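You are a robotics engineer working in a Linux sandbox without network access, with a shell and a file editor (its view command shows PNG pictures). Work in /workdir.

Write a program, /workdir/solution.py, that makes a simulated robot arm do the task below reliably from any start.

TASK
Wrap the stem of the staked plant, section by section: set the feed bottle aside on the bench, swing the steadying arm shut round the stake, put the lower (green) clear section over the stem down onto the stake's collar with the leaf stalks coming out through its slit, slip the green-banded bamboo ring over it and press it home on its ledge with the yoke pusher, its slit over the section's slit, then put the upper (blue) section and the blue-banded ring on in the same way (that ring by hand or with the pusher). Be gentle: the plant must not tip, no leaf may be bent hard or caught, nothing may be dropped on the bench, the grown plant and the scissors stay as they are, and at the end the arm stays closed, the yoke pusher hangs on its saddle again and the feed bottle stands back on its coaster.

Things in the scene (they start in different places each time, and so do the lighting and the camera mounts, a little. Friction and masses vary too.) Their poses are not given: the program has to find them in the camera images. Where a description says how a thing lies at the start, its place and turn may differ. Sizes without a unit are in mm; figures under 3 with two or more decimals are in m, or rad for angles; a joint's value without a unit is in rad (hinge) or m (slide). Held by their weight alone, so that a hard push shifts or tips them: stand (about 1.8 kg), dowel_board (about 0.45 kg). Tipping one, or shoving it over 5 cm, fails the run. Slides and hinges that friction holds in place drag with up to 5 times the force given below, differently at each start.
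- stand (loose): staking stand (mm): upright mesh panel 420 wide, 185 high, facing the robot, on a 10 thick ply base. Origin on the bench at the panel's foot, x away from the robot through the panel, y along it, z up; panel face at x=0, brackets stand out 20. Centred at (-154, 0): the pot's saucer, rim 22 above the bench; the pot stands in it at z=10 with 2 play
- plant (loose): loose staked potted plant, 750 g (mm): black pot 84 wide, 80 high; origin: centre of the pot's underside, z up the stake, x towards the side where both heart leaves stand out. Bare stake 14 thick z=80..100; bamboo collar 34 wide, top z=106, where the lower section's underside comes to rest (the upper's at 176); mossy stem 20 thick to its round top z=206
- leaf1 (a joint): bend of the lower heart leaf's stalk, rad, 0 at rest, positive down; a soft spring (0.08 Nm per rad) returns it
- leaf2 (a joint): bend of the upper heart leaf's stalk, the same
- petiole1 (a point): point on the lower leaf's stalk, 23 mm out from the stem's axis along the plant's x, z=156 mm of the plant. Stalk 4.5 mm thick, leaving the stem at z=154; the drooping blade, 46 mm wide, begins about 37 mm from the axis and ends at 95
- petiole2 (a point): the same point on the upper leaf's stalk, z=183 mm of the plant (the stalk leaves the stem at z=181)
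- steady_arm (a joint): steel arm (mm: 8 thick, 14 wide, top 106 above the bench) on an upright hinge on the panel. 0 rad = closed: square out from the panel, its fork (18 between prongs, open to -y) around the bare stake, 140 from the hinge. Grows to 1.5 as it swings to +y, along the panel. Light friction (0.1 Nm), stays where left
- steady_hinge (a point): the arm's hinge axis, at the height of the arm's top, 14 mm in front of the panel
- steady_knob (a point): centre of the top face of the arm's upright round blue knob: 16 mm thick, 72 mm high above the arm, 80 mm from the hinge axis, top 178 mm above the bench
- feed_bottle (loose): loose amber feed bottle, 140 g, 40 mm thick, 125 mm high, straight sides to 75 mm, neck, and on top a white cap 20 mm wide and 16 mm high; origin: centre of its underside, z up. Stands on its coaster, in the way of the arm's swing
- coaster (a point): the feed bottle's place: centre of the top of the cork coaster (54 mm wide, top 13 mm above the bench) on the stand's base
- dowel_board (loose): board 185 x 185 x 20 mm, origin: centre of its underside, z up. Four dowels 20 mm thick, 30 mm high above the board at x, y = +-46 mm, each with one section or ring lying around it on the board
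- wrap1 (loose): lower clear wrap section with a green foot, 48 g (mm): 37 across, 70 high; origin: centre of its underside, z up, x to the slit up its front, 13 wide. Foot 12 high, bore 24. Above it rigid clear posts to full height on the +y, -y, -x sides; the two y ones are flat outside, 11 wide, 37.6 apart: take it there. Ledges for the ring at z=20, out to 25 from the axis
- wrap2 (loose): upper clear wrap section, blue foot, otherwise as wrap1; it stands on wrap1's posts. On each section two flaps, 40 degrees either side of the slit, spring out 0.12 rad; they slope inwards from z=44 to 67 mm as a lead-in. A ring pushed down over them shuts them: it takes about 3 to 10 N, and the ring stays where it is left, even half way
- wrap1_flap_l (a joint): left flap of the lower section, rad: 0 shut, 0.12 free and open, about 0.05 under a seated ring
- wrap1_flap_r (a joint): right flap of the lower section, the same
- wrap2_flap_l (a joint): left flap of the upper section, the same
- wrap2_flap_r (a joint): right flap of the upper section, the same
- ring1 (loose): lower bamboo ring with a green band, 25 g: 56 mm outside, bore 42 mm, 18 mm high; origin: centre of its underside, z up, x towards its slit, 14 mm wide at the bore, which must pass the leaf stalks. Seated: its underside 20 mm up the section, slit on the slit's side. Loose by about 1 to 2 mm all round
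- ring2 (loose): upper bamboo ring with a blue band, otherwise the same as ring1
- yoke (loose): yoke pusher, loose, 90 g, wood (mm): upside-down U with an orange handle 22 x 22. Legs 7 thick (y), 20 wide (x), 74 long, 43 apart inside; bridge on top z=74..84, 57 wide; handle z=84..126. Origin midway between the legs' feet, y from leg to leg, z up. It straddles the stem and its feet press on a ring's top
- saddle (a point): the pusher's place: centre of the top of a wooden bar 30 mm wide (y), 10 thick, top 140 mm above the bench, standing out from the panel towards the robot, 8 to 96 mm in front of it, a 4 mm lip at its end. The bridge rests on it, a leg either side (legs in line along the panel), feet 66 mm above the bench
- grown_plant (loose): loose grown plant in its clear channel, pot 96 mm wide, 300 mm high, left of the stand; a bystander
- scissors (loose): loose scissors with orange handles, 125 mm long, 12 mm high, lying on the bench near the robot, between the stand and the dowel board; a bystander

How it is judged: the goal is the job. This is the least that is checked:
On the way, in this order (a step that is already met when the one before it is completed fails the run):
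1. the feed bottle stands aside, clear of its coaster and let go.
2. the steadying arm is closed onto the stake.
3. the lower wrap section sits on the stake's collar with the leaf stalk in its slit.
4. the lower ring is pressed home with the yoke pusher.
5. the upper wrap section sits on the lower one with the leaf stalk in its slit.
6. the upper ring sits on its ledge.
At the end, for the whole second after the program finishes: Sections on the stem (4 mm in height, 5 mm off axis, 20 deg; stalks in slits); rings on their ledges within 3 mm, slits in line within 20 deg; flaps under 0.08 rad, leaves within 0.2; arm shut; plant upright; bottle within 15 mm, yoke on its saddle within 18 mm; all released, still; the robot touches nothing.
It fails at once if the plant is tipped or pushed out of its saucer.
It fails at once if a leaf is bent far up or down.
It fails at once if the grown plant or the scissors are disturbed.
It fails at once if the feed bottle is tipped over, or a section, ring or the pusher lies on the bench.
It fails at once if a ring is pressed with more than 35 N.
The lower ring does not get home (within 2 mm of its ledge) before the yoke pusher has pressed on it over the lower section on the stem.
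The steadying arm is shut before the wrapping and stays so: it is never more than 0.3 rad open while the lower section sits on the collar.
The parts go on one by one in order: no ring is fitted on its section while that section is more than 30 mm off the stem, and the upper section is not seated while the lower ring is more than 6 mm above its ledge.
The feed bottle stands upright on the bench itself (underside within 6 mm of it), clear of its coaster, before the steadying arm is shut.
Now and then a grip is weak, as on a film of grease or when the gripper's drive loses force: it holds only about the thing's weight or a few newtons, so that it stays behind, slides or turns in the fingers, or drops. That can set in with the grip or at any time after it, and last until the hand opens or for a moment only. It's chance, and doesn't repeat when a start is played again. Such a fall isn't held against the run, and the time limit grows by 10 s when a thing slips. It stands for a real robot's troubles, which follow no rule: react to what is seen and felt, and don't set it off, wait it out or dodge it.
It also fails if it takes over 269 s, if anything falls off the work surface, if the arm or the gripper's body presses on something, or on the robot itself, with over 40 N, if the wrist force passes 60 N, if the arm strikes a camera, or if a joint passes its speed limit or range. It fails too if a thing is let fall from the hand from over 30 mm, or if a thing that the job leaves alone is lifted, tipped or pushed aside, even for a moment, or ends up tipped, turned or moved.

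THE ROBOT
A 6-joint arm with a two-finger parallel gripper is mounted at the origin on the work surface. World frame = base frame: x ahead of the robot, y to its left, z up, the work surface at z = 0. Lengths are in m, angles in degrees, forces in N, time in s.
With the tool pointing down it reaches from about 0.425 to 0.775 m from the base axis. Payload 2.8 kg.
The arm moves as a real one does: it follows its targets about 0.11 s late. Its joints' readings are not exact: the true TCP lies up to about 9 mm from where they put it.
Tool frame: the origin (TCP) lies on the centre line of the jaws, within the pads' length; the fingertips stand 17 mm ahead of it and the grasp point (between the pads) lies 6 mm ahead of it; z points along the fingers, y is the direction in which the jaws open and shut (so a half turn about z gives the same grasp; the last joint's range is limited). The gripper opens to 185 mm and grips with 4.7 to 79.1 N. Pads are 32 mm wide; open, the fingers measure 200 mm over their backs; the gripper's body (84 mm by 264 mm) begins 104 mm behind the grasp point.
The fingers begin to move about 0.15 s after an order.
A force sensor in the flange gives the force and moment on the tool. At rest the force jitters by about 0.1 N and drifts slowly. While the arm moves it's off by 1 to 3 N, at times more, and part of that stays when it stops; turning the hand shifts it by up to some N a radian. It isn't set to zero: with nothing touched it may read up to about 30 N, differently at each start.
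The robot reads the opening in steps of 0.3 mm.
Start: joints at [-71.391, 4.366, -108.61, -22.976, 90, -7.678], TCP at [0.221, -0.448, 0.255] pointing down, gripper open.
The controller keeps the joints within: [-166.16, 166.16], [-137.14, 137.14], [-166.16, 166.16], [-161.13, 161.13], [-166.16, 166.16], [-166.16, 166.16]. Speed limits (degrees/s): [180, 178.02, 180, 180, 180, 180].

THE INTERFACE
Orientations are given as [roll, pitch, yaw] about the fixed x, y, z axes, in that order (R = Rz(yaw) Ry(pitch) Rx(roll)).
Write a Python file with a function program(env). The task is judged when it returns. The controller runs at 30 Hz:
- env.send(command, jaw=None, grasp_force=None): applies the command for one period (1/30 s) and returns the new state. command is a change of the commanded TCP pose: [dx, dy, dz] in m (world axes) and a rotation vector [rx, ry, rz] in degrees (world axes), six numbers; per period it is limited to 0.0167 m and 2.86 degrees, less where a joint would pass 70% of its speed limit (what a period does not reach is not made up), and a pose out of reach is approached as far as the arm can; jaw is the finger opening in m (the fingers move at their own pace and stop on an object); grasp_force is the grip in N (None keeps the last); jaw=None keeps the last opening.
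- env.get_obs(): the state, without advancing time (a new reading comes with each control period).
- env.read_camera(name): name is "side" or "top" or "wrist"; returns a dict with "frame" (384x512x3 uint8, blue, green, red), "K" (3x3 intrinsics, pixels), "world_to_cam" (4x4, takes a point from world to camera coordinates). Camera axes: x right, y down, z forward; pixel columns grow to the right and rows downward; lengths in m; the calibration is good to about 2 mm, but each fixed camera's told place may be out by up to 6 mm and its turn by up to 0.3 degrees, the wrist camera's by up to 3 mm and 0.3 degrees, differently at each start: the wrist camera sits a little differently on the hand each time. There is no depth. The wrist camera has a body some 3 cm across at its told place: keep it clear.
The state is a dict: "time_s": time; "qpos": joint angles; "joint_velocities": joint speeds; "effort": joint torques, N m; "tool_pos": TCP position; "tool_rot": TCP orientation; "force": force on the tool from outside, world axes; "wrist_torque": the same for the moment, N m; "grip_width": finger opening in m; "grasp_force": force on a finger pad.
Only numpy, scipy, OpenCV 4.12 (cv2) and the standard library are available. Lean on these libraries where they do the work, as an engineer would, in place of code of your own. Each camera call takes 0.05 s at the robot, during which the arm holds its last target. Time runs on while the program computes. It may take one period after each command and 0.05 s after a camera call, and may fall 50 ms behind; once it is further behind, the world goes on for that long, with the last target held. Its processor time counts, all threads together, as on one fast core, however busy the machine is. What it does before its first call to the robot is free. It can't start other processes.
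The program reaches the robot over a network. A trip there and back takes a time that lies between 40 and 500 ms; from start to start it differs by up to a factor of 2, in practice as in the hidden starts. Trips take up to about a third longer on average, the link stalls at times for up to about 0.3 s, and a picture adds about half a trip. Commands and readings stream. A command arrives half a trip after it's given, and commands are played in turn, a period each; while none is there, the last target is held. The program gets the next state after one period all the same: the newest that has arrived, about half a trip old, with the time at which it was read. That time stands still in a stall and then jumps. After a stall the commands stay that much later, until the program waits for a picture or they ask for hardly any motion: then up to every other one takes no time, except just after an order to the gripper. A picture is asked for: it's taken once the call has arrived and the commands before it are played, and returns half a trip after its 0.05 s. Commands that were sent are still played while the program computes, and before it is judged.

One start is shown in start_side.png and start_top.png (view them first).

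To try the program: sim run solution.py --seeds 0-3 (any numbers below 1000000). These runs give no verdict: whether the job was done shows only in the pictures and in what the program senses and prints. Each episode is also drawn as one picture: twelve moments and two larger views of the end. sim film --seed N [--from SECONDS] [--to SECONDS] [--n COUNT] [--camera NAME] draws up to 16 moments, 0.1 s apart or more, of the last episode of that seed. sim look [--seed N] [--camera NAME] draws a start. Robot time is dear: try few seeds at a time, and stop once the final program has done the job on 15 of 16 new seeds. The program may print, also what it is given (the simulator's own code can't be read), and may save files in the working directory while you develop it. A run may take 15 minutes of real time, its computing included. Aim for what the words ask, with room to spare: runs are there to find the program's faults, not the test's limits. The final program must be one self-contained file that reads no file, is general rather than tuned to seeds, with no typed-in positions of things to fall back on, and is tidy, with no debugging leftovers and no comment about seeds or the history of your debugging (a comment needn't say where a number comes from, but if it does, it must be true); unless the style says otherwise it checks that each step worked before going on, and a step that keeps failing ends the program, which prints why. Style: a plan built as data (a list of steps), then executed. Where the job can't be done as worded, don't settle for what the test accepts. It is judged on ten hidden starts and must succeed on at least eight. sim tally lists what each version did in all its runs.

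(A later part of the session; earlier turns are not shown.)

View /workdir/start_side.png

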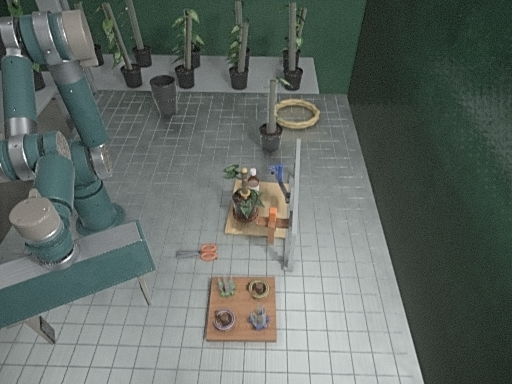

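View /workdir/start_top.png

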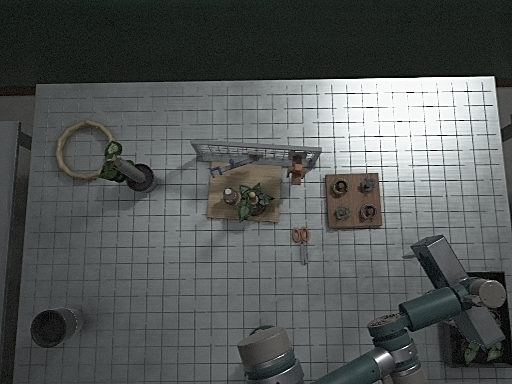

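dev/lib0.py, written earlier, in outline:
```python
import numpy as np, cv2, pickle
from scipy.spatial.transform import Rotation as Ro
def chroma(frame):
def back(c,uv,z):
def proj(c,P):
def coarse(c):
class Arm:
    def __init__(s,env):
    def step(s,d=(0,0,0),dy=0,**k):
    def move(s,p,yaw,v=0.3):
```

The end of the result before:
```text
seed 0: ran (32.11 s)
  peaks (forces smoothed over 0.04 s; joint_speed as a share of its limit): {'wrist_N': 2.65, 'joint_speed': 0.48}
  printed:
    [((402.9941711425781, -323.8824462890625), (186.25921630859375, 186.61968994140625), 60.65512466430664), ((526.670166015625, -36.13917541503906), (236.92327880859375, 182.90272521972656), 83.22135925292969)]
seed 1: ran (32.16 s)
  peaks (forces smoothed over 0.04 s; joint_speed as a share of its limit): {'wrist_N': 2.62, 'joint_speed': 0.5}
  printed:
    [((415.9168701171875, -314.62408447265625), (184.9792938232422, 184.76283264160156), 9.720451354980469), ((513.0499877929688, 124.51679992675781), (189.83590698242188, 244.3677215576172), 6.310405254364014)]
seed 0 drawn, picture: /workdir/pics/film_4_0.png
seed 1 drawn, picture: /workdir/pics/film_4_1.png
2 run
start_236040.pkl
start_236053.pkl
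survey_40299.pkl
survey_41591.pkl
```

```bash
cd /workdir; cat > dev/show.py <<'E'
import cv2,numpy as np
def grid(ims,n,f='dev/m.png'):
    ims=[np.clip(i,0,255).astype(np.uint8) for i in ims]
    ims=[cv2.cvtColor(i,cv2.COLOR_GRAY2BGR) if i.ndim==2 else i for i in ims]
    while len(ims)%n: ims.append(ims[0]*0)
    cv2.imwrite(f,np.vstack([np.hstack(ims[i:i+n]) for i in range(0,len(ims),n)]))
def crop(im,c,r,s):
    M=np.array([[s,0,-(c[0]-r)*s],[0,s,-(c[1]-r)*s]],float)
    return cv2.warpAffine(im,M,(int(2*r*s),int(2*r*s)),flags=cv2.INTER_CUBIC)
E
python3 -c "
import sys;sys.path.insert(0,'dev')
from show import *;import pickle
d=pickle.load(open('data/survey_40299.pkl','rb'))
grid([s['frame'] for s in d['shots'][1:]],4)
np.set_printoptions(precision=4,suppress=True)
for s in d['shots']: print(s['cmd'],s['obs']['tool_pos']-s['cmd'][0],s['obs']['tool_rot'],s['obs']['force'],s['obs']['grip_width'])
"
```

View /workdir/dev/m.png

```text
(array([ 0.2213, -0.4479,  0.2547]), np.float64(-63.71243538471219)) [ 0.  0. -0.] [-179.984     0.11    -63.7124] [ 2.6762  4.7302 -7.894 ] 0.1846
(array([ 0.403 , -0.3239,  0.2   ]), np.float64(-60.00000000000001)) [ 0.     -0.0004  0.0007] [179.9979   0.011  -60.0091] [ 1.9018  5.0106 -7.9926] 0.1846
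(array([ 0.403 , -0.3239,  0.2   ]), np.float64(3.2890357104520263e-15)) [ 0.0001 -0.0005  0.0008] [-179.9956    0.0032   -0.0196] [-8.073   0.8117 -7.792 ] 0.1846
(array([ 0.403 , -0.3239,  0.15  ]), np.float64(-4.930380657631324e-32)) [ 0.0002 -0.0006  0.0004] [-179.977     0.0213   -0.0122] [-7.6419  1.191  -8.2831] 0.1846
(array([ 0.403 , -0.3239,  0.13  ]), np.float64(90.00000000000001)) [ 0.0003 -0.0003  0.0009] [179.9911   0.0085  90.0195] [ -5.9771 -14.1492  -7.6031] 0.1846
(array([ 0.4817, -0.0661,  0.3   ]), np.float64(90.00000000000001)) [-0.0001 -0.0002  0.0006] [-179.962    -0.0115   90.0172] [ -6.3771 -14.1974  -8.0319] 0.1846
(array([ 0.4817, -0.0661,  0.25  ]), np.float64(90.00000000000001)) [ 0.0004 -0.0004  0.0008] [180.      -0.0006  90.0161] [ -5.2962 -13.2759  -7.9192] 0.1846
(array([ 0.5317, -0.0661,  0.3   ]), np.float64(1.955380302121057e-14)) [ 0.0001 -0.0004  0.0007] [179.9992  -0.0056  -0.0031] [-8.1264  0.6137 -7.9996] 0.1846
(array([ 0.4817, -0.0661,  0.25  ]), np.float64(-3.944304526105059e-31)) [ 0.0003 -0.0004  0.0009] [-179.999     0.0014   -0.0098] [-7.9002  1.2955 -7.8118] 0.1846
(array([ 0.4117, -0.0661,  0.25  ]), np.float64(4.3790577010150533e-47)) [ 0.0005 -0.0006  0.0013] [179.9748  -0.0768  -0.0033] [-8.2482  0.4319 -8.7418] 0.1846
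(array([ 0.5717, -0.1961,  0.25  ]), np.float64(-7.292596028743525e-63)) [-0.0001 -0.0005 -0.0006] [-179.9416    0.1226   -0.0197] [-8.2179  1.1156 -8.5418] 0.1846
(array([ 0.4817, -0.0661,  0.25  ]), np.float64(-90.00000000000001)) [ 0.0002 -0.0005  0.0011] [-179.9774   -0.0061  -89.9992] [ 7.2634  2.8103 -8.0931] 0.1846
(array([ 0.4817, -0.0661,  0.25  ]), np.float64(-139.99999999999997)) [ 0.0001 -0.0004  0.001 ] [-179.9814    0.0129 -139.9999] [11.0809 -5.4432 -7.8638] 0.1846
(array([ 0.4817, -0.0661,  0.25  ]), np.float64(-139.99999999999997)) [ 0.0002 -0.0004  0.001 ] [-179.9809    0.0132 -140.0011] [11.239  -5.4881 -8.255 ] 0.1001
(array([ 0.4817, -0.0661,  0.25  ]), np.float64(-139.99999999999997)) [ 0.0002 -0.0004  0.001 ] [-179.981     0.0133 -140.0004] [11.1861 -5.2234 -8.0944] 0.0559
(array([ 0.4817, -0.0661,  0.25  ]), np.float64(-139.99999999999997)) [ 0.0002 -0.0004  0.001 ] [-179.9807    0.0134 -140.0007] [11.1823 -5.4073 -8.0569] 0.038024999999999996
(array([ 0.4817, -0.0661,  0.25  ]), np.float64(-139.99999999999997)) [ 0.0001 -0.0004  0.001 ] [-179.9809    0.0127 -140.    ] [10.9883 -5.0532 -8.0479] 0.000325
```

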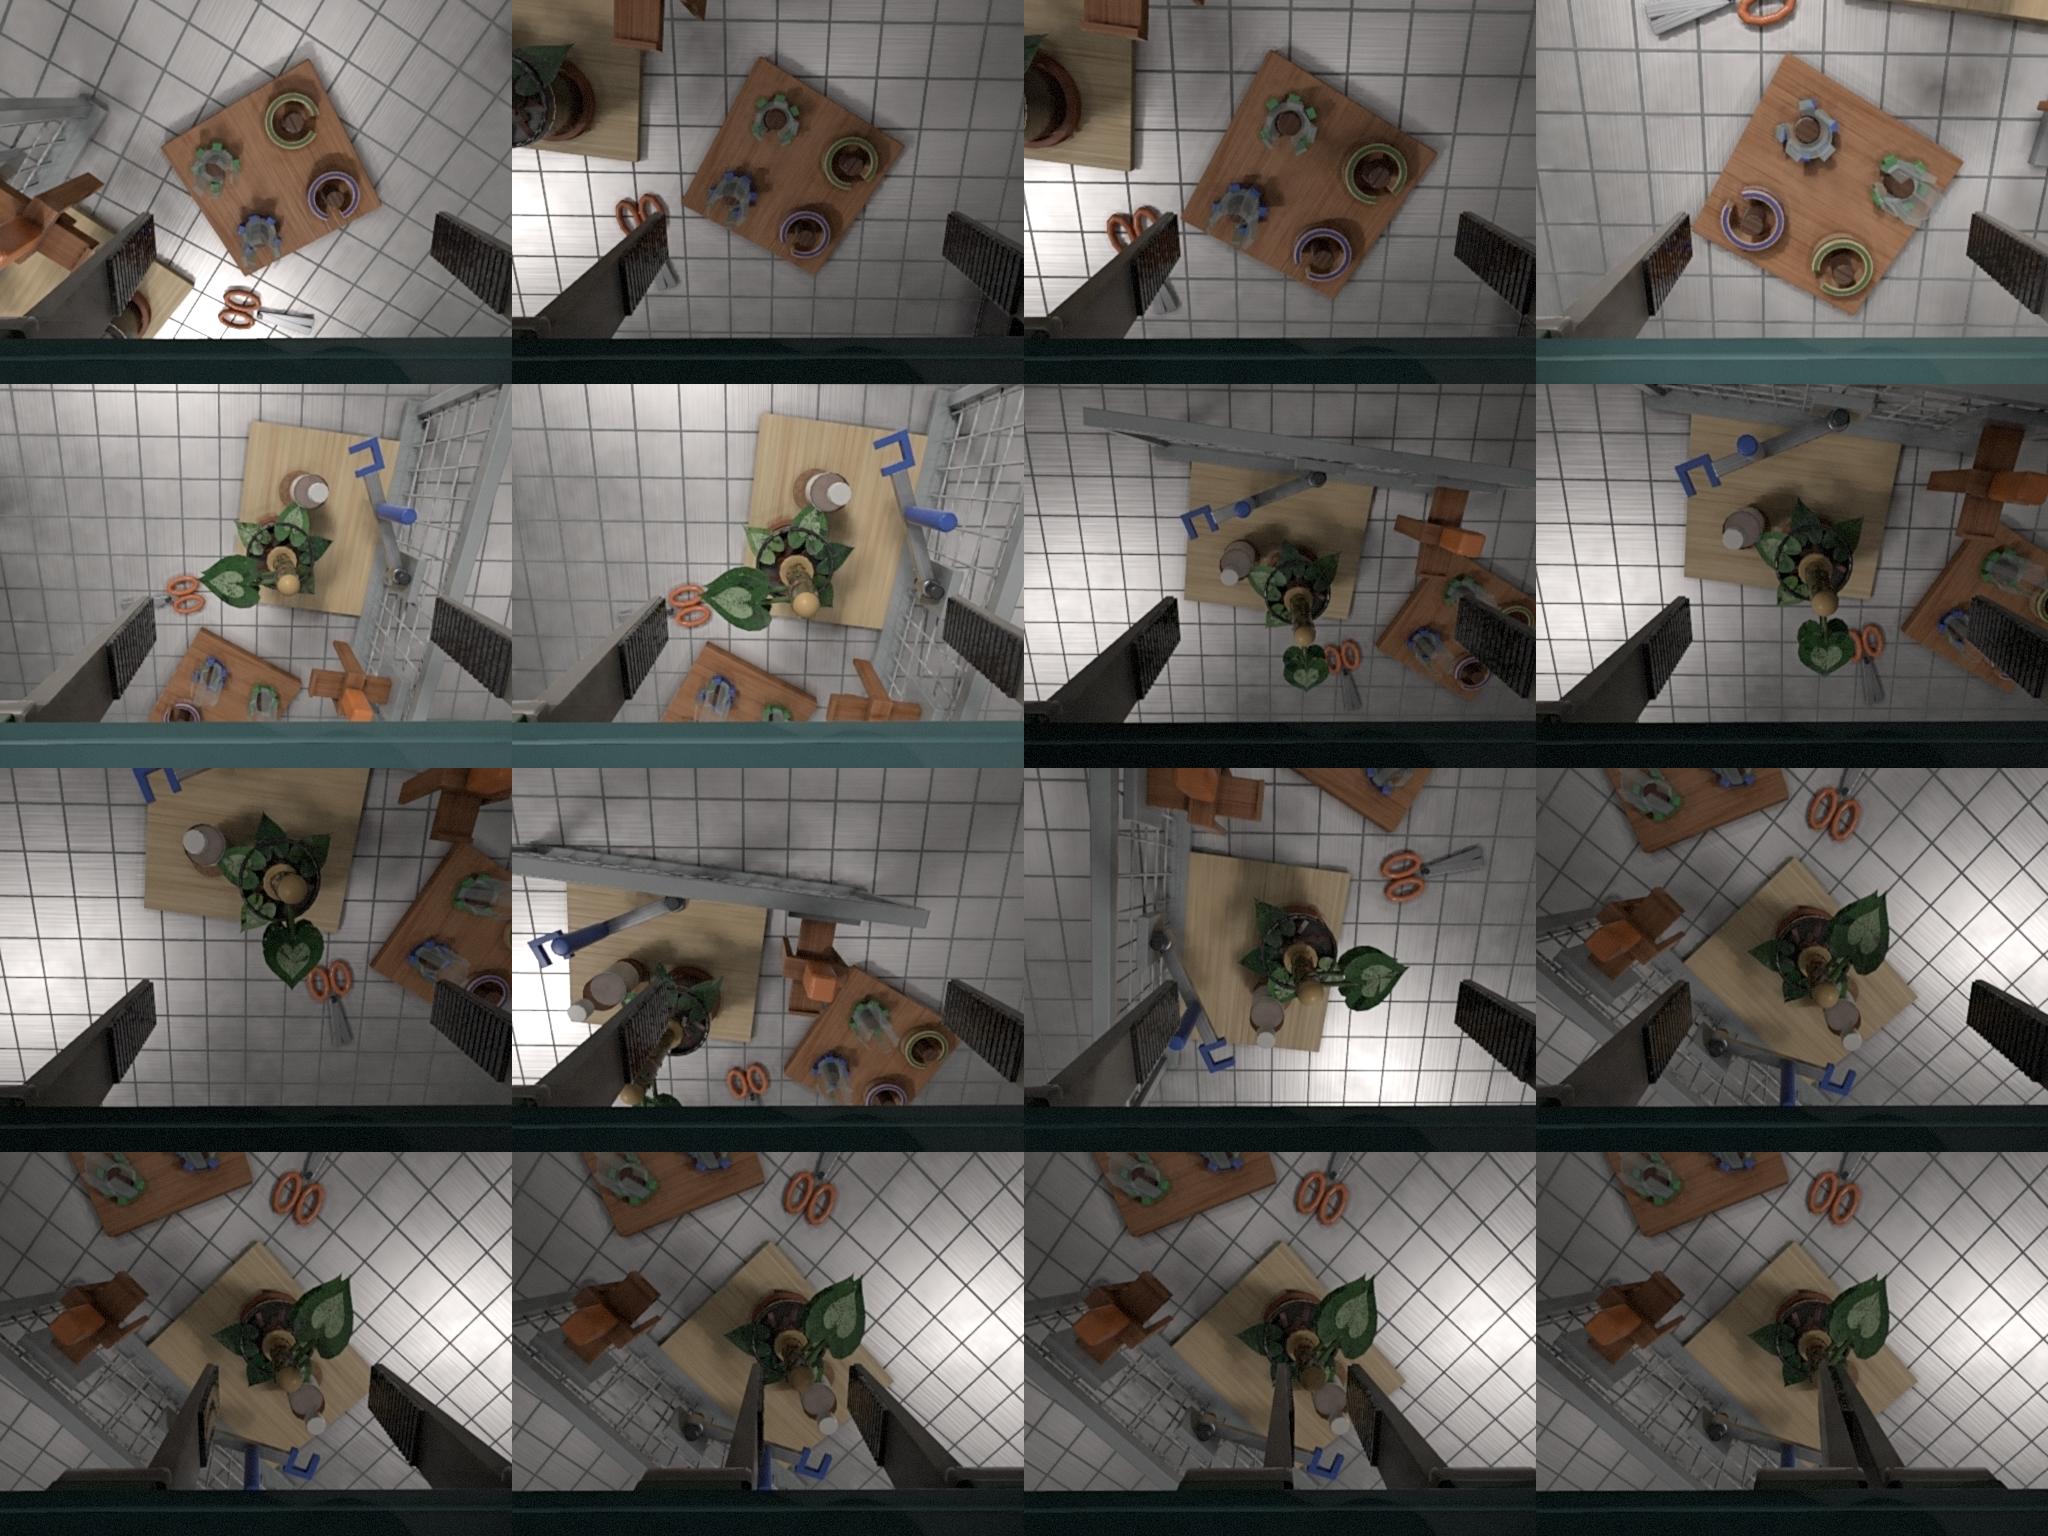

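```bash
cd /workdir; python3 -c "
import sys;sys.path.insert(0,'dev')
from show import *;import pickle
d=pickle.load(open('data/survey_40299.pkl','rb'))['shots']
f=lambda i,c,r=42:crop(d[i]['frame'],c,r,252/r)*1.4
grid([f(4,(270,130)),f(4,(368,187)),f(4,(216,220)),f(4,(306,266)),f(3,(265,122)),f(3,(212,212)),f(6,(260,205),84),f(6,(320,100),84),f(9,(290,150),84),f(10,(305,195),63),f(11,(320,200),84),f(8,(285,240),63)],4)
d=pickle.load(open('data/survey_41591.pkl','rb'))
grid([s['frame'] for s in d['shots'][1:13]],4,'dev/m2.png')
"
```

View /workdir/dev/m.png

View /workdir/dev/m2.png

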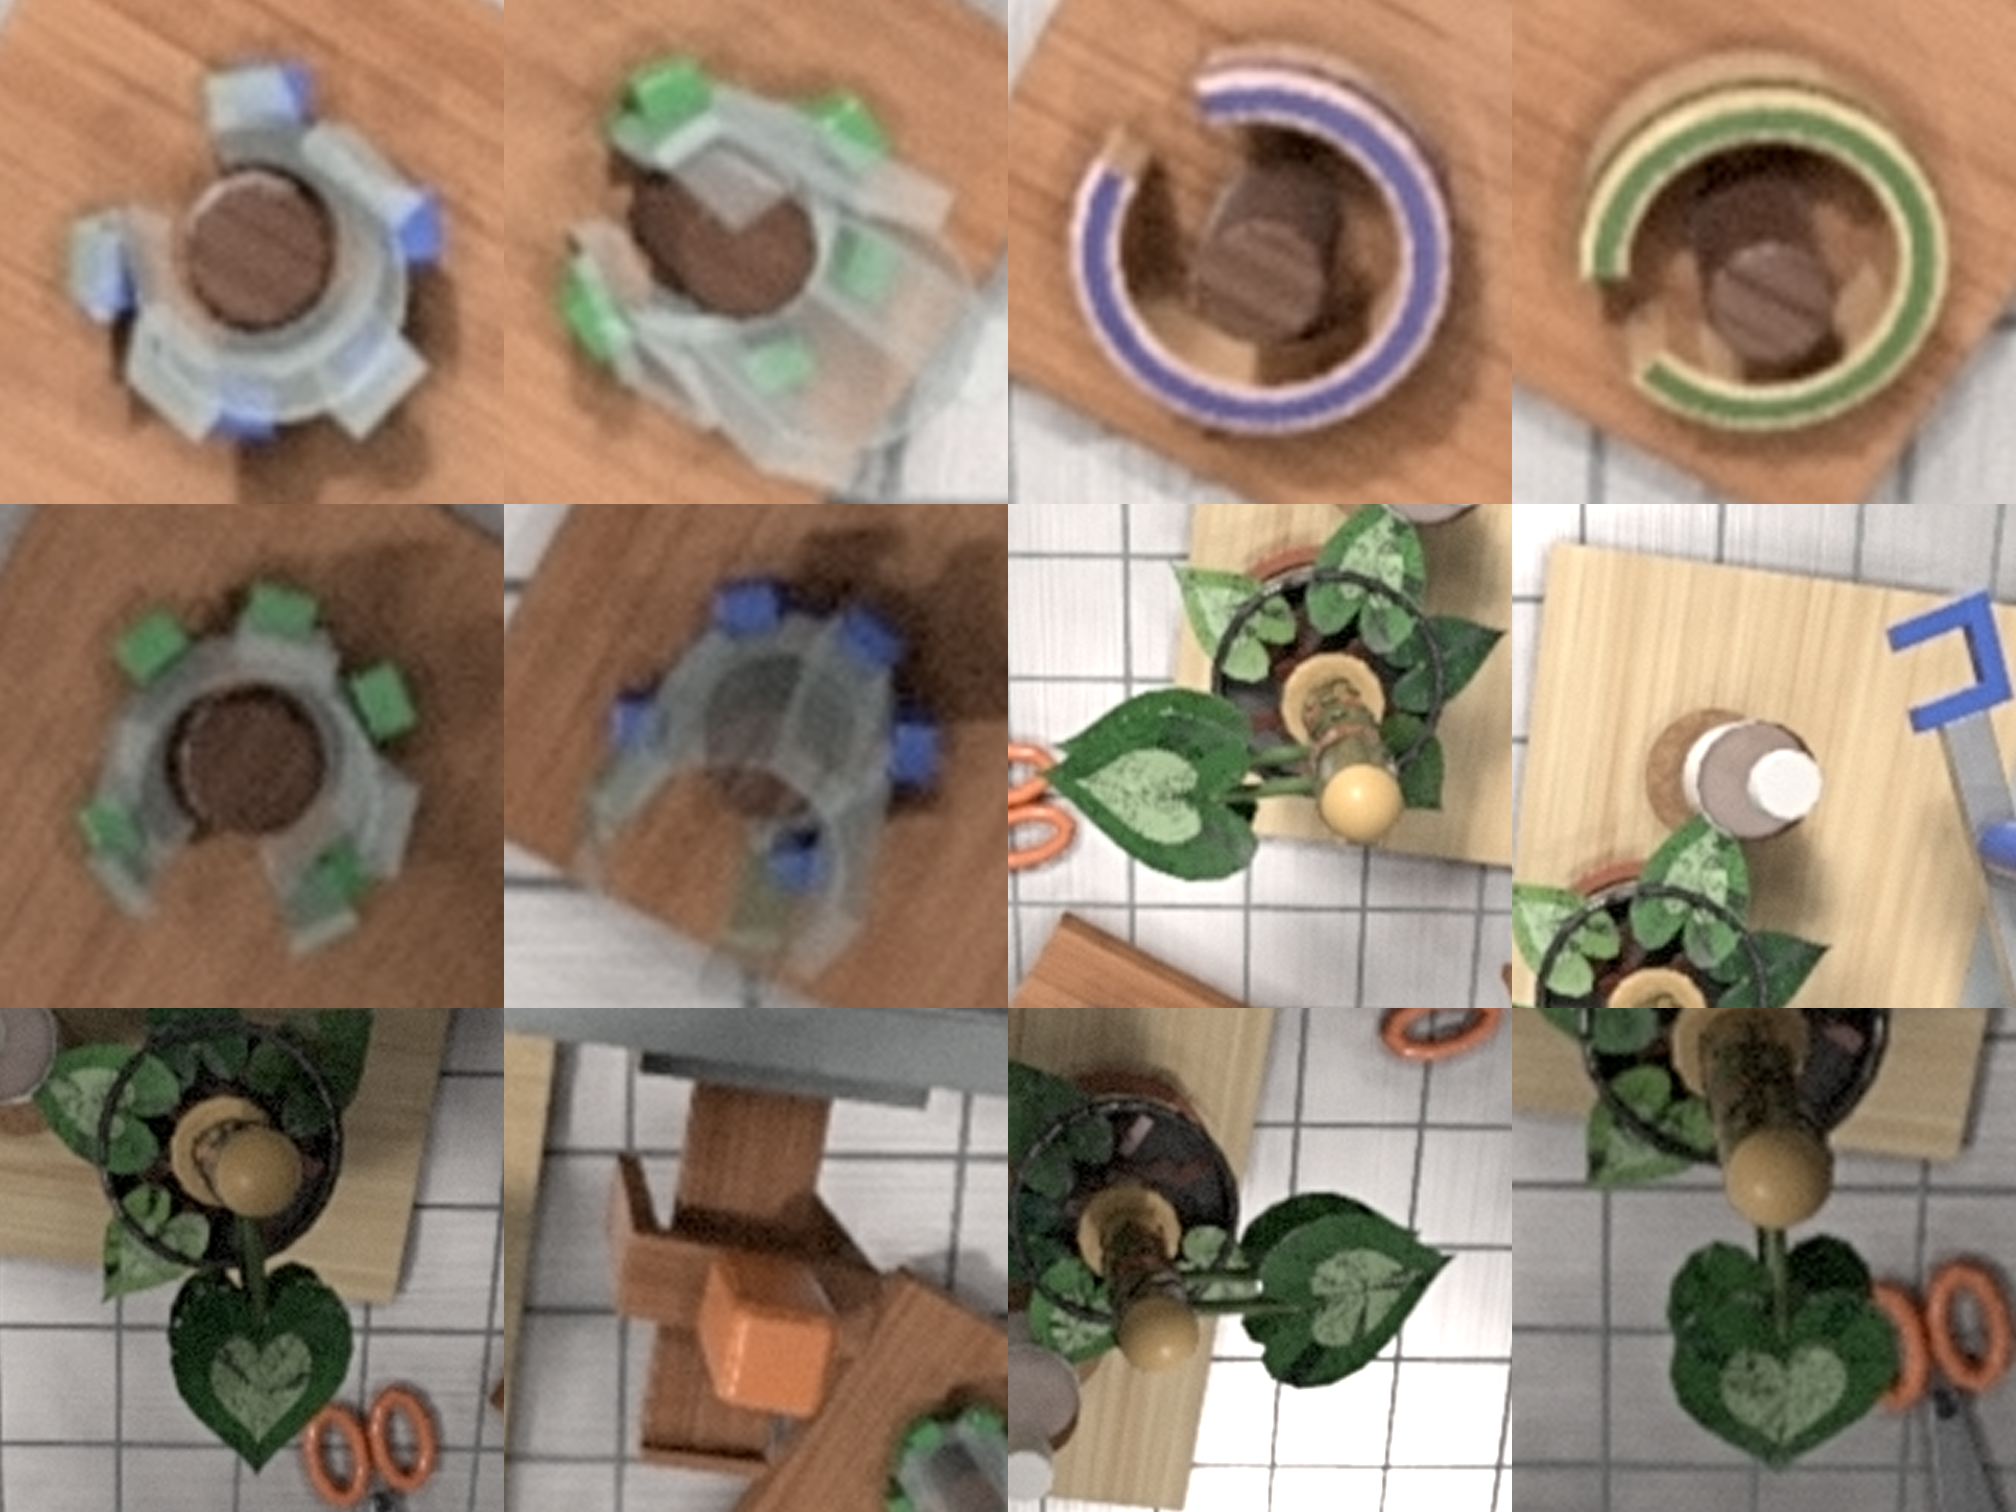

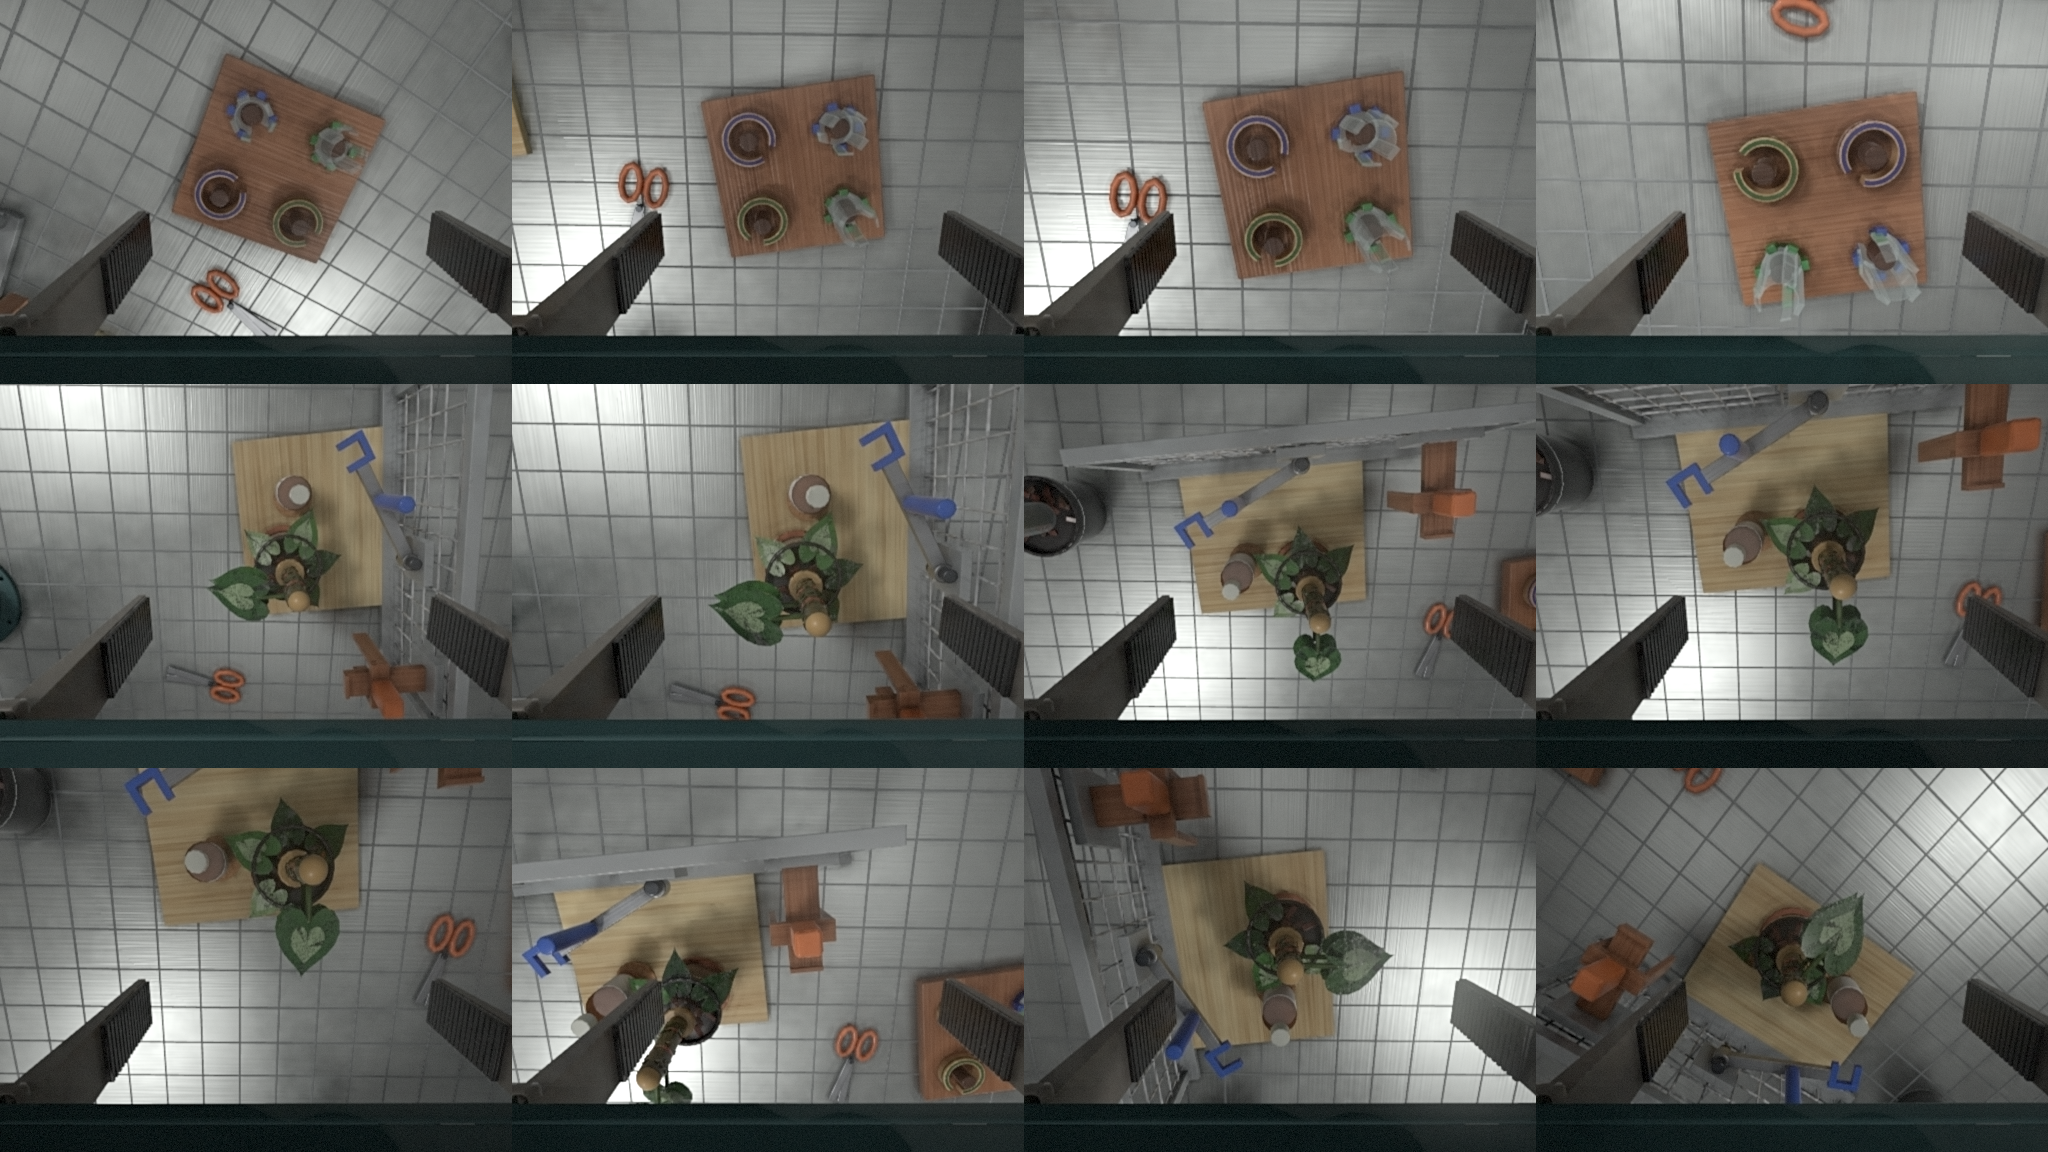

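```bash
cd /workdir; cat > dev/t2.py <<'E'
import sys;sys.path.insert(0,'dev')
from show import *;from lib0 import *
from scipy.optimize import least_squares
from scipy.ndimage import map_coordinates
np.set_printoptions(precision=3,suppress=True,linewidth=160)
def samp(img,uv):
    return cv2.remap(img,uv[...,0].astype(np.float32),uv[...,1].astype(np.float32),cv2.INTER_LINEAR)
def edges(img,uv,n,R):
    t=np.arange(-R,R+.01,.25);P=uv[:,None]+n[:,None]*t[:,None]
    g=np.linalg.norm(samp(img,P+n[:,None]*.7)-samp(img,P-n[:,None]*.7),axis=2)
    return uv+n*t[g.argmax(1)][:,None]
def sq(p):
    s=np.linspace(-.085,.085,25);h=np.full(25,.0925)
    P=np.r_[np.c_[s,h],np.c_[s,-h],np.c_[h,s],np.c_[-h,s]];N=np.repeat([[0,1],[0,-1],[1,0],[-1,0]],25,0)
    R=(Ro.from_rotvec([p[4],p[5],0])*Ro.from_rotvec([0,0,p[3]])).as_matrix()[:,:2]
    return P@R.T+p[:3],N@R.T
def pr(c,P,x):
    M=np.array(c['world_to_cam']);q=P@M[:3,:3].T+M[:3,3];q=Ro.from_rotvec(x[3:6]).apply(q)+x[:3]
    u=q[:,:2]/q[:,2:];u=u*(1+x[6]+x[7]*(u**2).sum(1,keepdims=True));K=c['K']
    return u*K[0,0]+K[:2,2]
for f,balls in(('40299',{5:(288,200),6:(295,219),7:(280,250),8:(290,219),9:(293,121),11:(285,225),12:(289,227)}),('41591',{5:(298,216),6:(306,240),7:(295,238),8:(307,203),9:(313,100),11:(266,204),12:(258,225)})):
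    d=pickle.load(open(f'data/survey_{f}.pkl','rb'));r=coarse(d['top'])[0];S=d['shots']
    for c in S:
        lab=cv2.cvtColor(c['frame'].astype(np.float32)/255,cv2.COLOR_BGR2Lab);c['lab']=cv2.GaussianBlur(lab*np.float32([1,2,2]),(0,0),.6);c['ab']=c['lab']*np.float32([0.0,1,1])
    obs=[]
    for c in S[1:5]:
        p=np.array([r[0][0]/1e3,r[0][1]/1e3,.02,np.radians(r[2]),0,0])
        for R in(14,5,2):
            P,N=sq(p);uv=proj(c,P);tn=proj(c,P+np.cross(N,[0,0,1e-3]))-uv;n=tn[:,::-1]*[1,-1];n/=np.linalg.norm(n,axis=1)[:,None]
            e=edges(c['ab'],uv,n,R)
            s=least_squares(lambda p:((proj(c,sq(np.r_[p,0,0])[0])-e)*n).sum(1),p[:4],loss='cauchy',f_scale=.5,x_scale=1e-3);p[:4]=s.x
        print(p[:3]*1e3,np.degrees(p[3]),np.median(abs(s.fun)));obs.append((c,e,n))
    bo=[]
    for i,uv in balls.items():
        c=S[i];a=np.linspace(0,6.28,60);n=np.c_[np.cos(a),np.sin(a)];P=back(c,uv,.206);M=c['world_to_cam'];rad=335*.01/(M[2,:3]@P[0]+M[2,3]);p=np.r_[uv,rad]
        for R in(3,2,1.5):
            e=edges(c['lab'],p[:2]+n*p[2],n,R);s=least_squares(lambda p:np.linalg.norm(e-p[:2],axis=1)-p[2],p,loss='cauchy',f_scale=.4);p=s.x
        print(i,p,p[2]/rad,np.median(abs(s.fun)),back(c,p[:2],.206)*1e3);bo.append((c,p[:2]))
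    for pf in(1e-5,.05):
        def res(x):
            return np.concatenate([((pr(c,sq(x[8:14])[0],x)-e)*n).sum(1)*.5 for c,e,n in obs]+[(pr(c,x[None,14:17],x)[0]-u)*2 for c,u in bo]+[x[:8]/[.003,.003,.003,.005,.005,.005,pf,pf*2]*.5])
        s=least_squares(res,np.r_[np.zeros(8),r[0][0]/1e3,r[0][1]/1e3,.02,np.radians(r[2]),0,0,P[0]],loss='soft_l1',f_scale=.5,x_scale=1e-3);x=s.x
        print('cam',x[:3]*1e3,np.degrees(x[3:6]),x[6:8],'board',x[8:11]*1e3,np.degrees(x[11:14]),'ball',x[14:]*1e3,s.cost);print(s.fun[400:-8]/2)
E
python3 dev/t2.py
```

```bash
cd /workdir; python3 -c "
import pickle,numpy as np
np.set_printoptions(precision=2,suppress=True,linewidth=170)
L=pickle.load(open('data/survey_40299.pkl','rb'))['log']
for p,y,o in L[10:140:3]: print(round(o['time_s'],2),p*1e3,(o['tool_pos']-p)*1e3,round(y,1),o['tool_rot'],o['force'],o['qpos'])
"
```

```text
[ 406.186 -323.895   22.963] 59.90870438390805 0.19929805952204382
[ 406.342 -325.922   23.261] 59.913210162303514 0.2129483533978792
[ 406.133 -326.141   23.48 ] 59.81796156528096 0.23919131857016035
[ 409.1   -326.598   24.656] 59.909450040097866 0.16566294083146116
5 [288.648 200.307  10.519] 0.9436421104799669 0.4352734080838534 [[487.409 -68.242 206.   ]]
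6 [293.427 220.03   12.401] 0.935204042261192 0.5445088449712392 [[487.19  -69.084 206.   ]]
7 [280.642 252.215  10.531] 0.9845606388020176 0.5023305010074841 [[479.068 -66.529 206.   ]]
8 [288.777 219.218  12.989] 0.979067189068674 0.3787540789148869 [[480.444 -67.637 206.   ]]
9 [291.764 120.71   14.921] 1.0454105287160917 0.286845602562523 [[483.259 -68.366 206.   ]]
11 [286.432 224.369  12.849] 0.9743416162895225 0.45587408094416126 [[482.195 -60.699 206.   ]]
12 [288.91  227.221  12.898] 0.9790398259666401 0.4254273798584709 [[487.157 -59.996 206.   ]]
cam [3.686 0.267 0.14 ] [-0.173 -0.431  0.525] [-0. -0.] board [ 407.633 -324.861   23.852] [60.515 -0.45  -0.881] ball [484.832 -64.967 214.396] 6.333591302750996
[-0.358  0.761  0.441  0.321  0.051 -0.286 -0.135 -0.104 -0.138  0.175 -0.248  0.224  0.29  -0.549]
cam [3.369 0.038 0.047] [-0.089 -0.37   0.535] [-0.007 -0.024] board [ 407.686 -324.839   27.042] [60.527 -0.449 -0.864] ball [484.787 -64.977 216.527] 6.076856795586384
[-0.396  0.653  0.37   0.331  0.048 -0.435 -0.139 -0.047 -0.139  0.092 -0.209  0.21   0.301 -0.602]
[ 424.005 -324.548   22.724] 8.604706759335567 0.2157305666146681
[ 422.186 -325.277   23.188] 8.57747485075459 0.23707330564130286
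[ 421.995 -325.445   23.417] 8.571125096736832 0.20927294918433617
[ 422.208 -327.5     24.475] 8.524386792786466 0.2403921477243296
5 [298.499 217.451  10.759] 0.9783517695583961 0.24975931918811423 [[483.484  75.728 206.   ]]
6 [306.011 240.25   12.506] 0.9600270423062909 0.2699389122471487 [[483.713  75.044 206.   ]]
7 [295.82  239.274  10.614] 0.9824489690253033 0.3894906799120408 [[478.473  80.519 206.   ]]
8 [307.138 202.685  13.404] 0.9973874664806612 0.44798607951972613 [[479.801  79.172 206.   ]]
9 [313.176 101.572  14.831] 1.0226085297747873 0.32932032485574236 [[482.531  78.294 206.   ]]
11 [266.034 203.376  13.053] 0.9723155951612256 0.20968204214932928 [[484.201  83.234 206.   ]]
12 [257.816 225.441  12.99 ] 0.9835085344349026 0.2790693818410226 [[487.507  81.642 206.   ]]
cam [0.623 0.164 0.077] [-0.118 -0.324  0.739] [-0. -0.] board [ 423.3   -326.254   23.626] [ 9.411 -0.603 -0.831] ball [483.654  79.862 214.479] 4.549832174647635
[-0.031  0.244  0.125  0.122  0.165 -0.192 -0.217 -0.063 -0.07   0.126 -0.028  0.085  0.135 -0.118]
cam [ 0.43  -0.129 -0.043] [-0.048 -0.289  0.708] [-0.009 -0.008] board [ 423.342 -326.247   26.767] [ 9.382 -0.618 -0.74 ] ball [483.622  79.848 216.821] 4.3371259404584785
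[-0.086  0.155  0.099  0.151  0.166 -0.296 -0.18  -0.009 -0.064  0.032 -0.011  0.101  0.125 -0.113]
```

```text
0.72 [ 221.31 -447.86  254.71] [0. 0. 0.] -63.7 [-179.98    0.11  -63.71] [ 2.74  4.8  -7.75] [ -71.39    4.4  -108.66  -22.95   90.     -7.68]
0.83 [ 221.31 -447.86  254.71] [-0.  0. -0.] -63.7 [-179.99    0.11  -63.71] [ 2.74  4.62 -7.65] [ -71.39    4.4  -108.66  -22.95   90.     -7.68]
1.17 [ 222.69 -446.91  254.3 ] [-1.38 -0.94  0.41] -63.7 [-179.98    0.11  -63.71] [ 2.67  4.92 -8.07] [ -71.39    4.4  -108.66  -22.95   90.     -7.68]
1.27 [ 229.82 -442.05  252.15] [-8.5  -5.8   2.56] -63.5 [-179.98    0.11  -63.71] [ 2.85  4.55 -7.78] [ -71.39    4.4  -108.66  -22.95   90.     -7.68]
1.38 [ 242.56 -433.35  248.31] [-20.52 -14.14   6.39] -63.3 [-179.99    0.11  -63.73] [ 1.62  4.53 -8.56] [ -71.3     4.4  -108.66  -22.95   90.     -7.57]
1.47 [ 260.05 -421.42  243.05] [-33.45 -23.91  11.13] -62.9 [180.    -0.01 -63.73] [ 1.41  4.05 -7.42] [ -70.72    4.4  -108.87  -23.28   90.     -6.99]
1.57 [ 281.08 -407.07  236.71] [-44.11 -31.17  14.11] -62.5 [180.    -0.   -63.54] [ 0.68  4.14 -7.95] [ -69.31    4.4  -109.63  -24.03   90.     -5.76]
1.66 [ 304.23 -391.27  229.74] [-53.02 -36.94  17.08] -62.0 [180.    -0.02 -63.22] [ 1.72  4.6  -7.9 ] [ -67.34    4.4  -110.55  -24.97   90.     -4.12]
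1.75 [ 327.93 -375.11  222.61] [-58.95 -41.19  20.28] -61.5 [179.99  -0.18 -62.83] [ 1.66  5.29 -8.46] [ -64.88    4.49 -111.49  -26.16   90.     -2.05]
1.86 [ 350.54 -359.67  215.79] [-57.6  -40.33  20.31] -61.1 [-180.     -0.22  -62.31] [ 2.37  3.66 -8.18] [ -61.53    5.02 -112.5   -27.73   90.      0.79]
1.98 [ 370.54 -346.02  209.77] [-50.21 -35.12  17.93] -60.7 [-179.99   -0.19  -61.72] [ 2.1   4.06 -7.96] [ -57.67    6.03 -113.28  -29.5    90.      4.05]
2.07 [ 386.57 -335.09  204.95] [-45.11 -31.5   16.26] -60.3 [-179.98   -0.16  -61.25] [ 2.17  4.22 -8.82] [ -54.7     7.06 -113.6   -30.82   90.      6.55]
2.17 [ 397.52 -327.62  201.65] [-34.98 -24.36  13.  ] -60.1 [-179.98   -0.13  -60.78] [ 1.76  5.08 -8.19] [ -51.75    8.29 -113.67  -32.09   90.      9.03]
2.27 [ 402.65 -324.12  200.1 ] [-23.13 -14.76   7.88] -60.0 [179.99   0.05 -60.38] [ 1.94  5.45 -7.43] [ -49.31    9.48 -113.67  -33.1    90.     11.07]
2.36 [ 402.99 -323.88  200.  ] [-12.35  -5.4    2.49] -60.0 [179.94   0.28 -60.11] [ 1.67  6.15 -9.16] [ -47.64   10.38 -113.66  -33.76   90.     12.46]
2.47 [ 402.99 -323.88  200.  ] [-3.82  0.11 -0.27] -60.0 [179.93   0.29 -59.93] [ 2.63  5.82 -8.42] [ -46.52   11.09 -113.43  -34.22   90.     13.42]
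2.58 [ 402.99 -323.88  200.  ] [-0.81  0.43  0.12] -60.0 [179.97   0.12 -59.95] [ 2.07  4.79 -7.92] [ -46.25   11.31 -113.21  -34.39   90.     13.7 ]
2.67 [ 402.99 -323.88  200.  ] [-0.32 -0.06  0.74] -60.0 [179.99   0.03 -60.  ] [ 1.92  5.25 -8.32] [ -46.25   11.32 -113.13  -34.42   90.     13.75]
2.77 [ 402.99 -323.88  200.  ] [-0.14 -0.25  1.01] -60.0 [-180.     -0.01  -60.01] [ 1.72  4.71 -8.76] [ -46.24   11.32 -113.1   -34.43   90.     13.76]
3.08 [ 402.99 -323.88  200.  ] [ 0.02 -0.43  0.72] -59.5 [180.     0.01 -60.01] [ 2.02  4.96 -8.45] [ -46.25   11.38 -113.06  -34.43   90.     13.76]
3.18 [ 402.99 -323.88  200.  ] [ 0.05 -0.45  0.74] -57.2 [180.     0.01 -60.01] [ 1.99  4.89 -8.62] [ -46.25   11.39 -113.05  -34.43   90.     13.76]
3.27 [ 402.99 -323.88  200.  ] [ 0.06 -0.47  0.75] -53.0 [180.     0.01 -59.59] [ 1.64  5.32 -8.09] [ -46.25   11.39 -113.05  -34.43   90.     13.34]
3.38 [ 402.99 -323.88  200.  ] [ 0.07 -0.47  0.75] -47.2 [180.     0.01 -57.78] [ 0.83  4.55 -8.34] [ -46.25   11.39 -113.05  -34.43   90.     11.53]
3.48 [ 402.99 -323.88  200.  ] [ 0.07 -0.48  0.75] -40.3 [180.     0.01 -53.85] [ 0.28  5.68 -8.08] [ -46.25   11.39 -113.05  -34.43   90.      7.61]
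3.58 [ 402.99 -323.88  200.  ] [ 0.07 -0.48  0.76] -32.6 [-180.      0.01  -48.5 ] [-0.36  4.82 -8.11] [ -46.25   11.39 -113.05  -34.43   90.      2.26]
3.68 [ 402.99 -323.88  200.  ] [ 0.08 -0.48  0.76] -24.8 [-180.      0.    -41.89] [-1.56  5.06 -8.05] [ -46.25   11.39 -113.05  -34.43   90.     -4.35]
3.77 [ 402.99 -323.88  200.  ] [ 0.07 -0.47  0.75] -17.3 [-180.      0.01  -35.12] [-2.82  3.92 -7.75] [ -46.25   11.39 -113.05  -34.43   90.    -11.13]
3.88 [ 402.99 -323.88  200.  ] [ 0.07 -0.47  0.75] -10.7 [-180.      0.01  -26.77] [-3.54  3.69 -8.23] [ -46.25   11.39 -113.05  -34.43   90.    -19.48]
3.97 [ 402.99 -323.88  200.  ] [ 0.07 -0.47  0.75] -5.4 [-180.      0.01  -20.82] [-5.48  3.45 -8.73] [ -46.25   11.39 -113.05  -34.43   90.    -25.42]
4.08 [ 402.99 -323.88  200.  ] [ 0.07 -0.48  0.76] -1.8 [-180.      0.    -13.54] [-6.14  2.36 -7.69] [ -46.25   11.39 -113.05  -34.43   90.    -32.71]
4.18 [ 402.99 -323.88  200.  ] [ 0.07 -0.47  0.75] -0.1 [-180.      0.     -7.39] [-7.25  1.28 -8.47] [ -46.25   11.39 -113.05  -34.43   90.    -38.86]
4.28 [ 402.99 -323.88  200.  ] [ 0.07 -0.48  0.76] 0.0 [-180.      0.     -3.55] [-7.49  1.44 -7.86] [ -46.25   11.39 -113.05  -34.43   90.    -42.69]
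4.38 [ 402.99 -323.88  200.  ] [ 0.07 -0.47  0.75] 0.0 [-180.      0.     -0.99] [-8.62  0.83 -8.49] [ -46.25   11.39 -113.05  -34.43   90.    -45.26]
4.48 [ 402.99 -323.88  200.  ] [ 0.07 -0.48  0.76] 0.0 [-180.      0.     -0.26] [-8.12  1.13 -8.06] [ -46.25   11.39 -113.05  -34.43   90.    -45.99]
4.58 [ 402.99 -323.88  200.  ] [ 0.07 -0.47  0.76] 0.0 [-180.     0.    -0.1] [-8.09  0.86 -8.1 ] [ -46.25   11.39 -113.05  -34.43   90.    -46.15]
4.68 [ 402.99 -323.88  200.  ] [ 0.07 -0.47  0.75] 0.0 [-180.      0.     -0.05] [-8.55  0.62 -7.48] [ -46.25   11.39 -113.05  -34.43   90.    -46.2 ]
5.01 [ 402.99 -323.88  196.65] [ 0.07 -0.48  4.11] 0.0 [-180.      0.     -0.02] [-8.17  0.71 -8.07] [ -46.25   11.39 -113.05  -34.43   90.    -46.23]
5.12 [ 402.99 -323.88  181.47] [ 0.1 -0.5 19.3] 0.0 [180.    -0.    -0.01] [-8.63  0.96 -8.35] [ -46.25   11.39 -113.05  -34.44   90.    -46.23]
5.21 [ 402.99 -323.88  162.5 ] [ 1.86 -2.35 38.8 ] 0.0 [179.69  -0.3   -0.01] [-8.22  0.44 -6.83] [ -46.25   11.58 -113.07  -35.08   90.    -46.23]
5.32 [ 402.99 -323.88  150.85] [ 3.86 -4.43 40.99] 0.0 [179.33  -0.64  -0.01] [-7.57  0.5  -7.35] [ -46.25   12.81 -114.3   -38.03   90.    -46.23]
5.42 [ 402.99 -323.88  150.  ] [ 2.88 -3.41 22.23] -0.0 [179.58  -0.41  -0.01] [-8.45  1.15 -9.44] [ -46.25   14.84 -116.33  -41.76   90.    -46.23]
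5.5 [ 402.99 -323.88  150.  ] [ 1.6  -2.08  7.97] -0.0 [179.88  -0.12  -0.01] [ -8.58   0.49 -10.09] [ -46.25   16.37 -117.64  -44.17   90.    -46.23]
5.6 [ 402.99 -323.88  150.  ] [ 0.99 -1.44  1.57] -0.0 [-179.99    0.01   -0.01] [-8.44  0.72 -8.99] [ -46.25   17.08 -118.21  -45.27   90.    -46.23]
5.71 [ 402.99 -323.88  150.  ] [ 1.41 -1.88  1.92] -0.0 [179.87  -0.12  -0.01] [-7.61  0.34 -7.67] [ -46.25   17.09 -118.29  -45.56   90.    -46.23]
```

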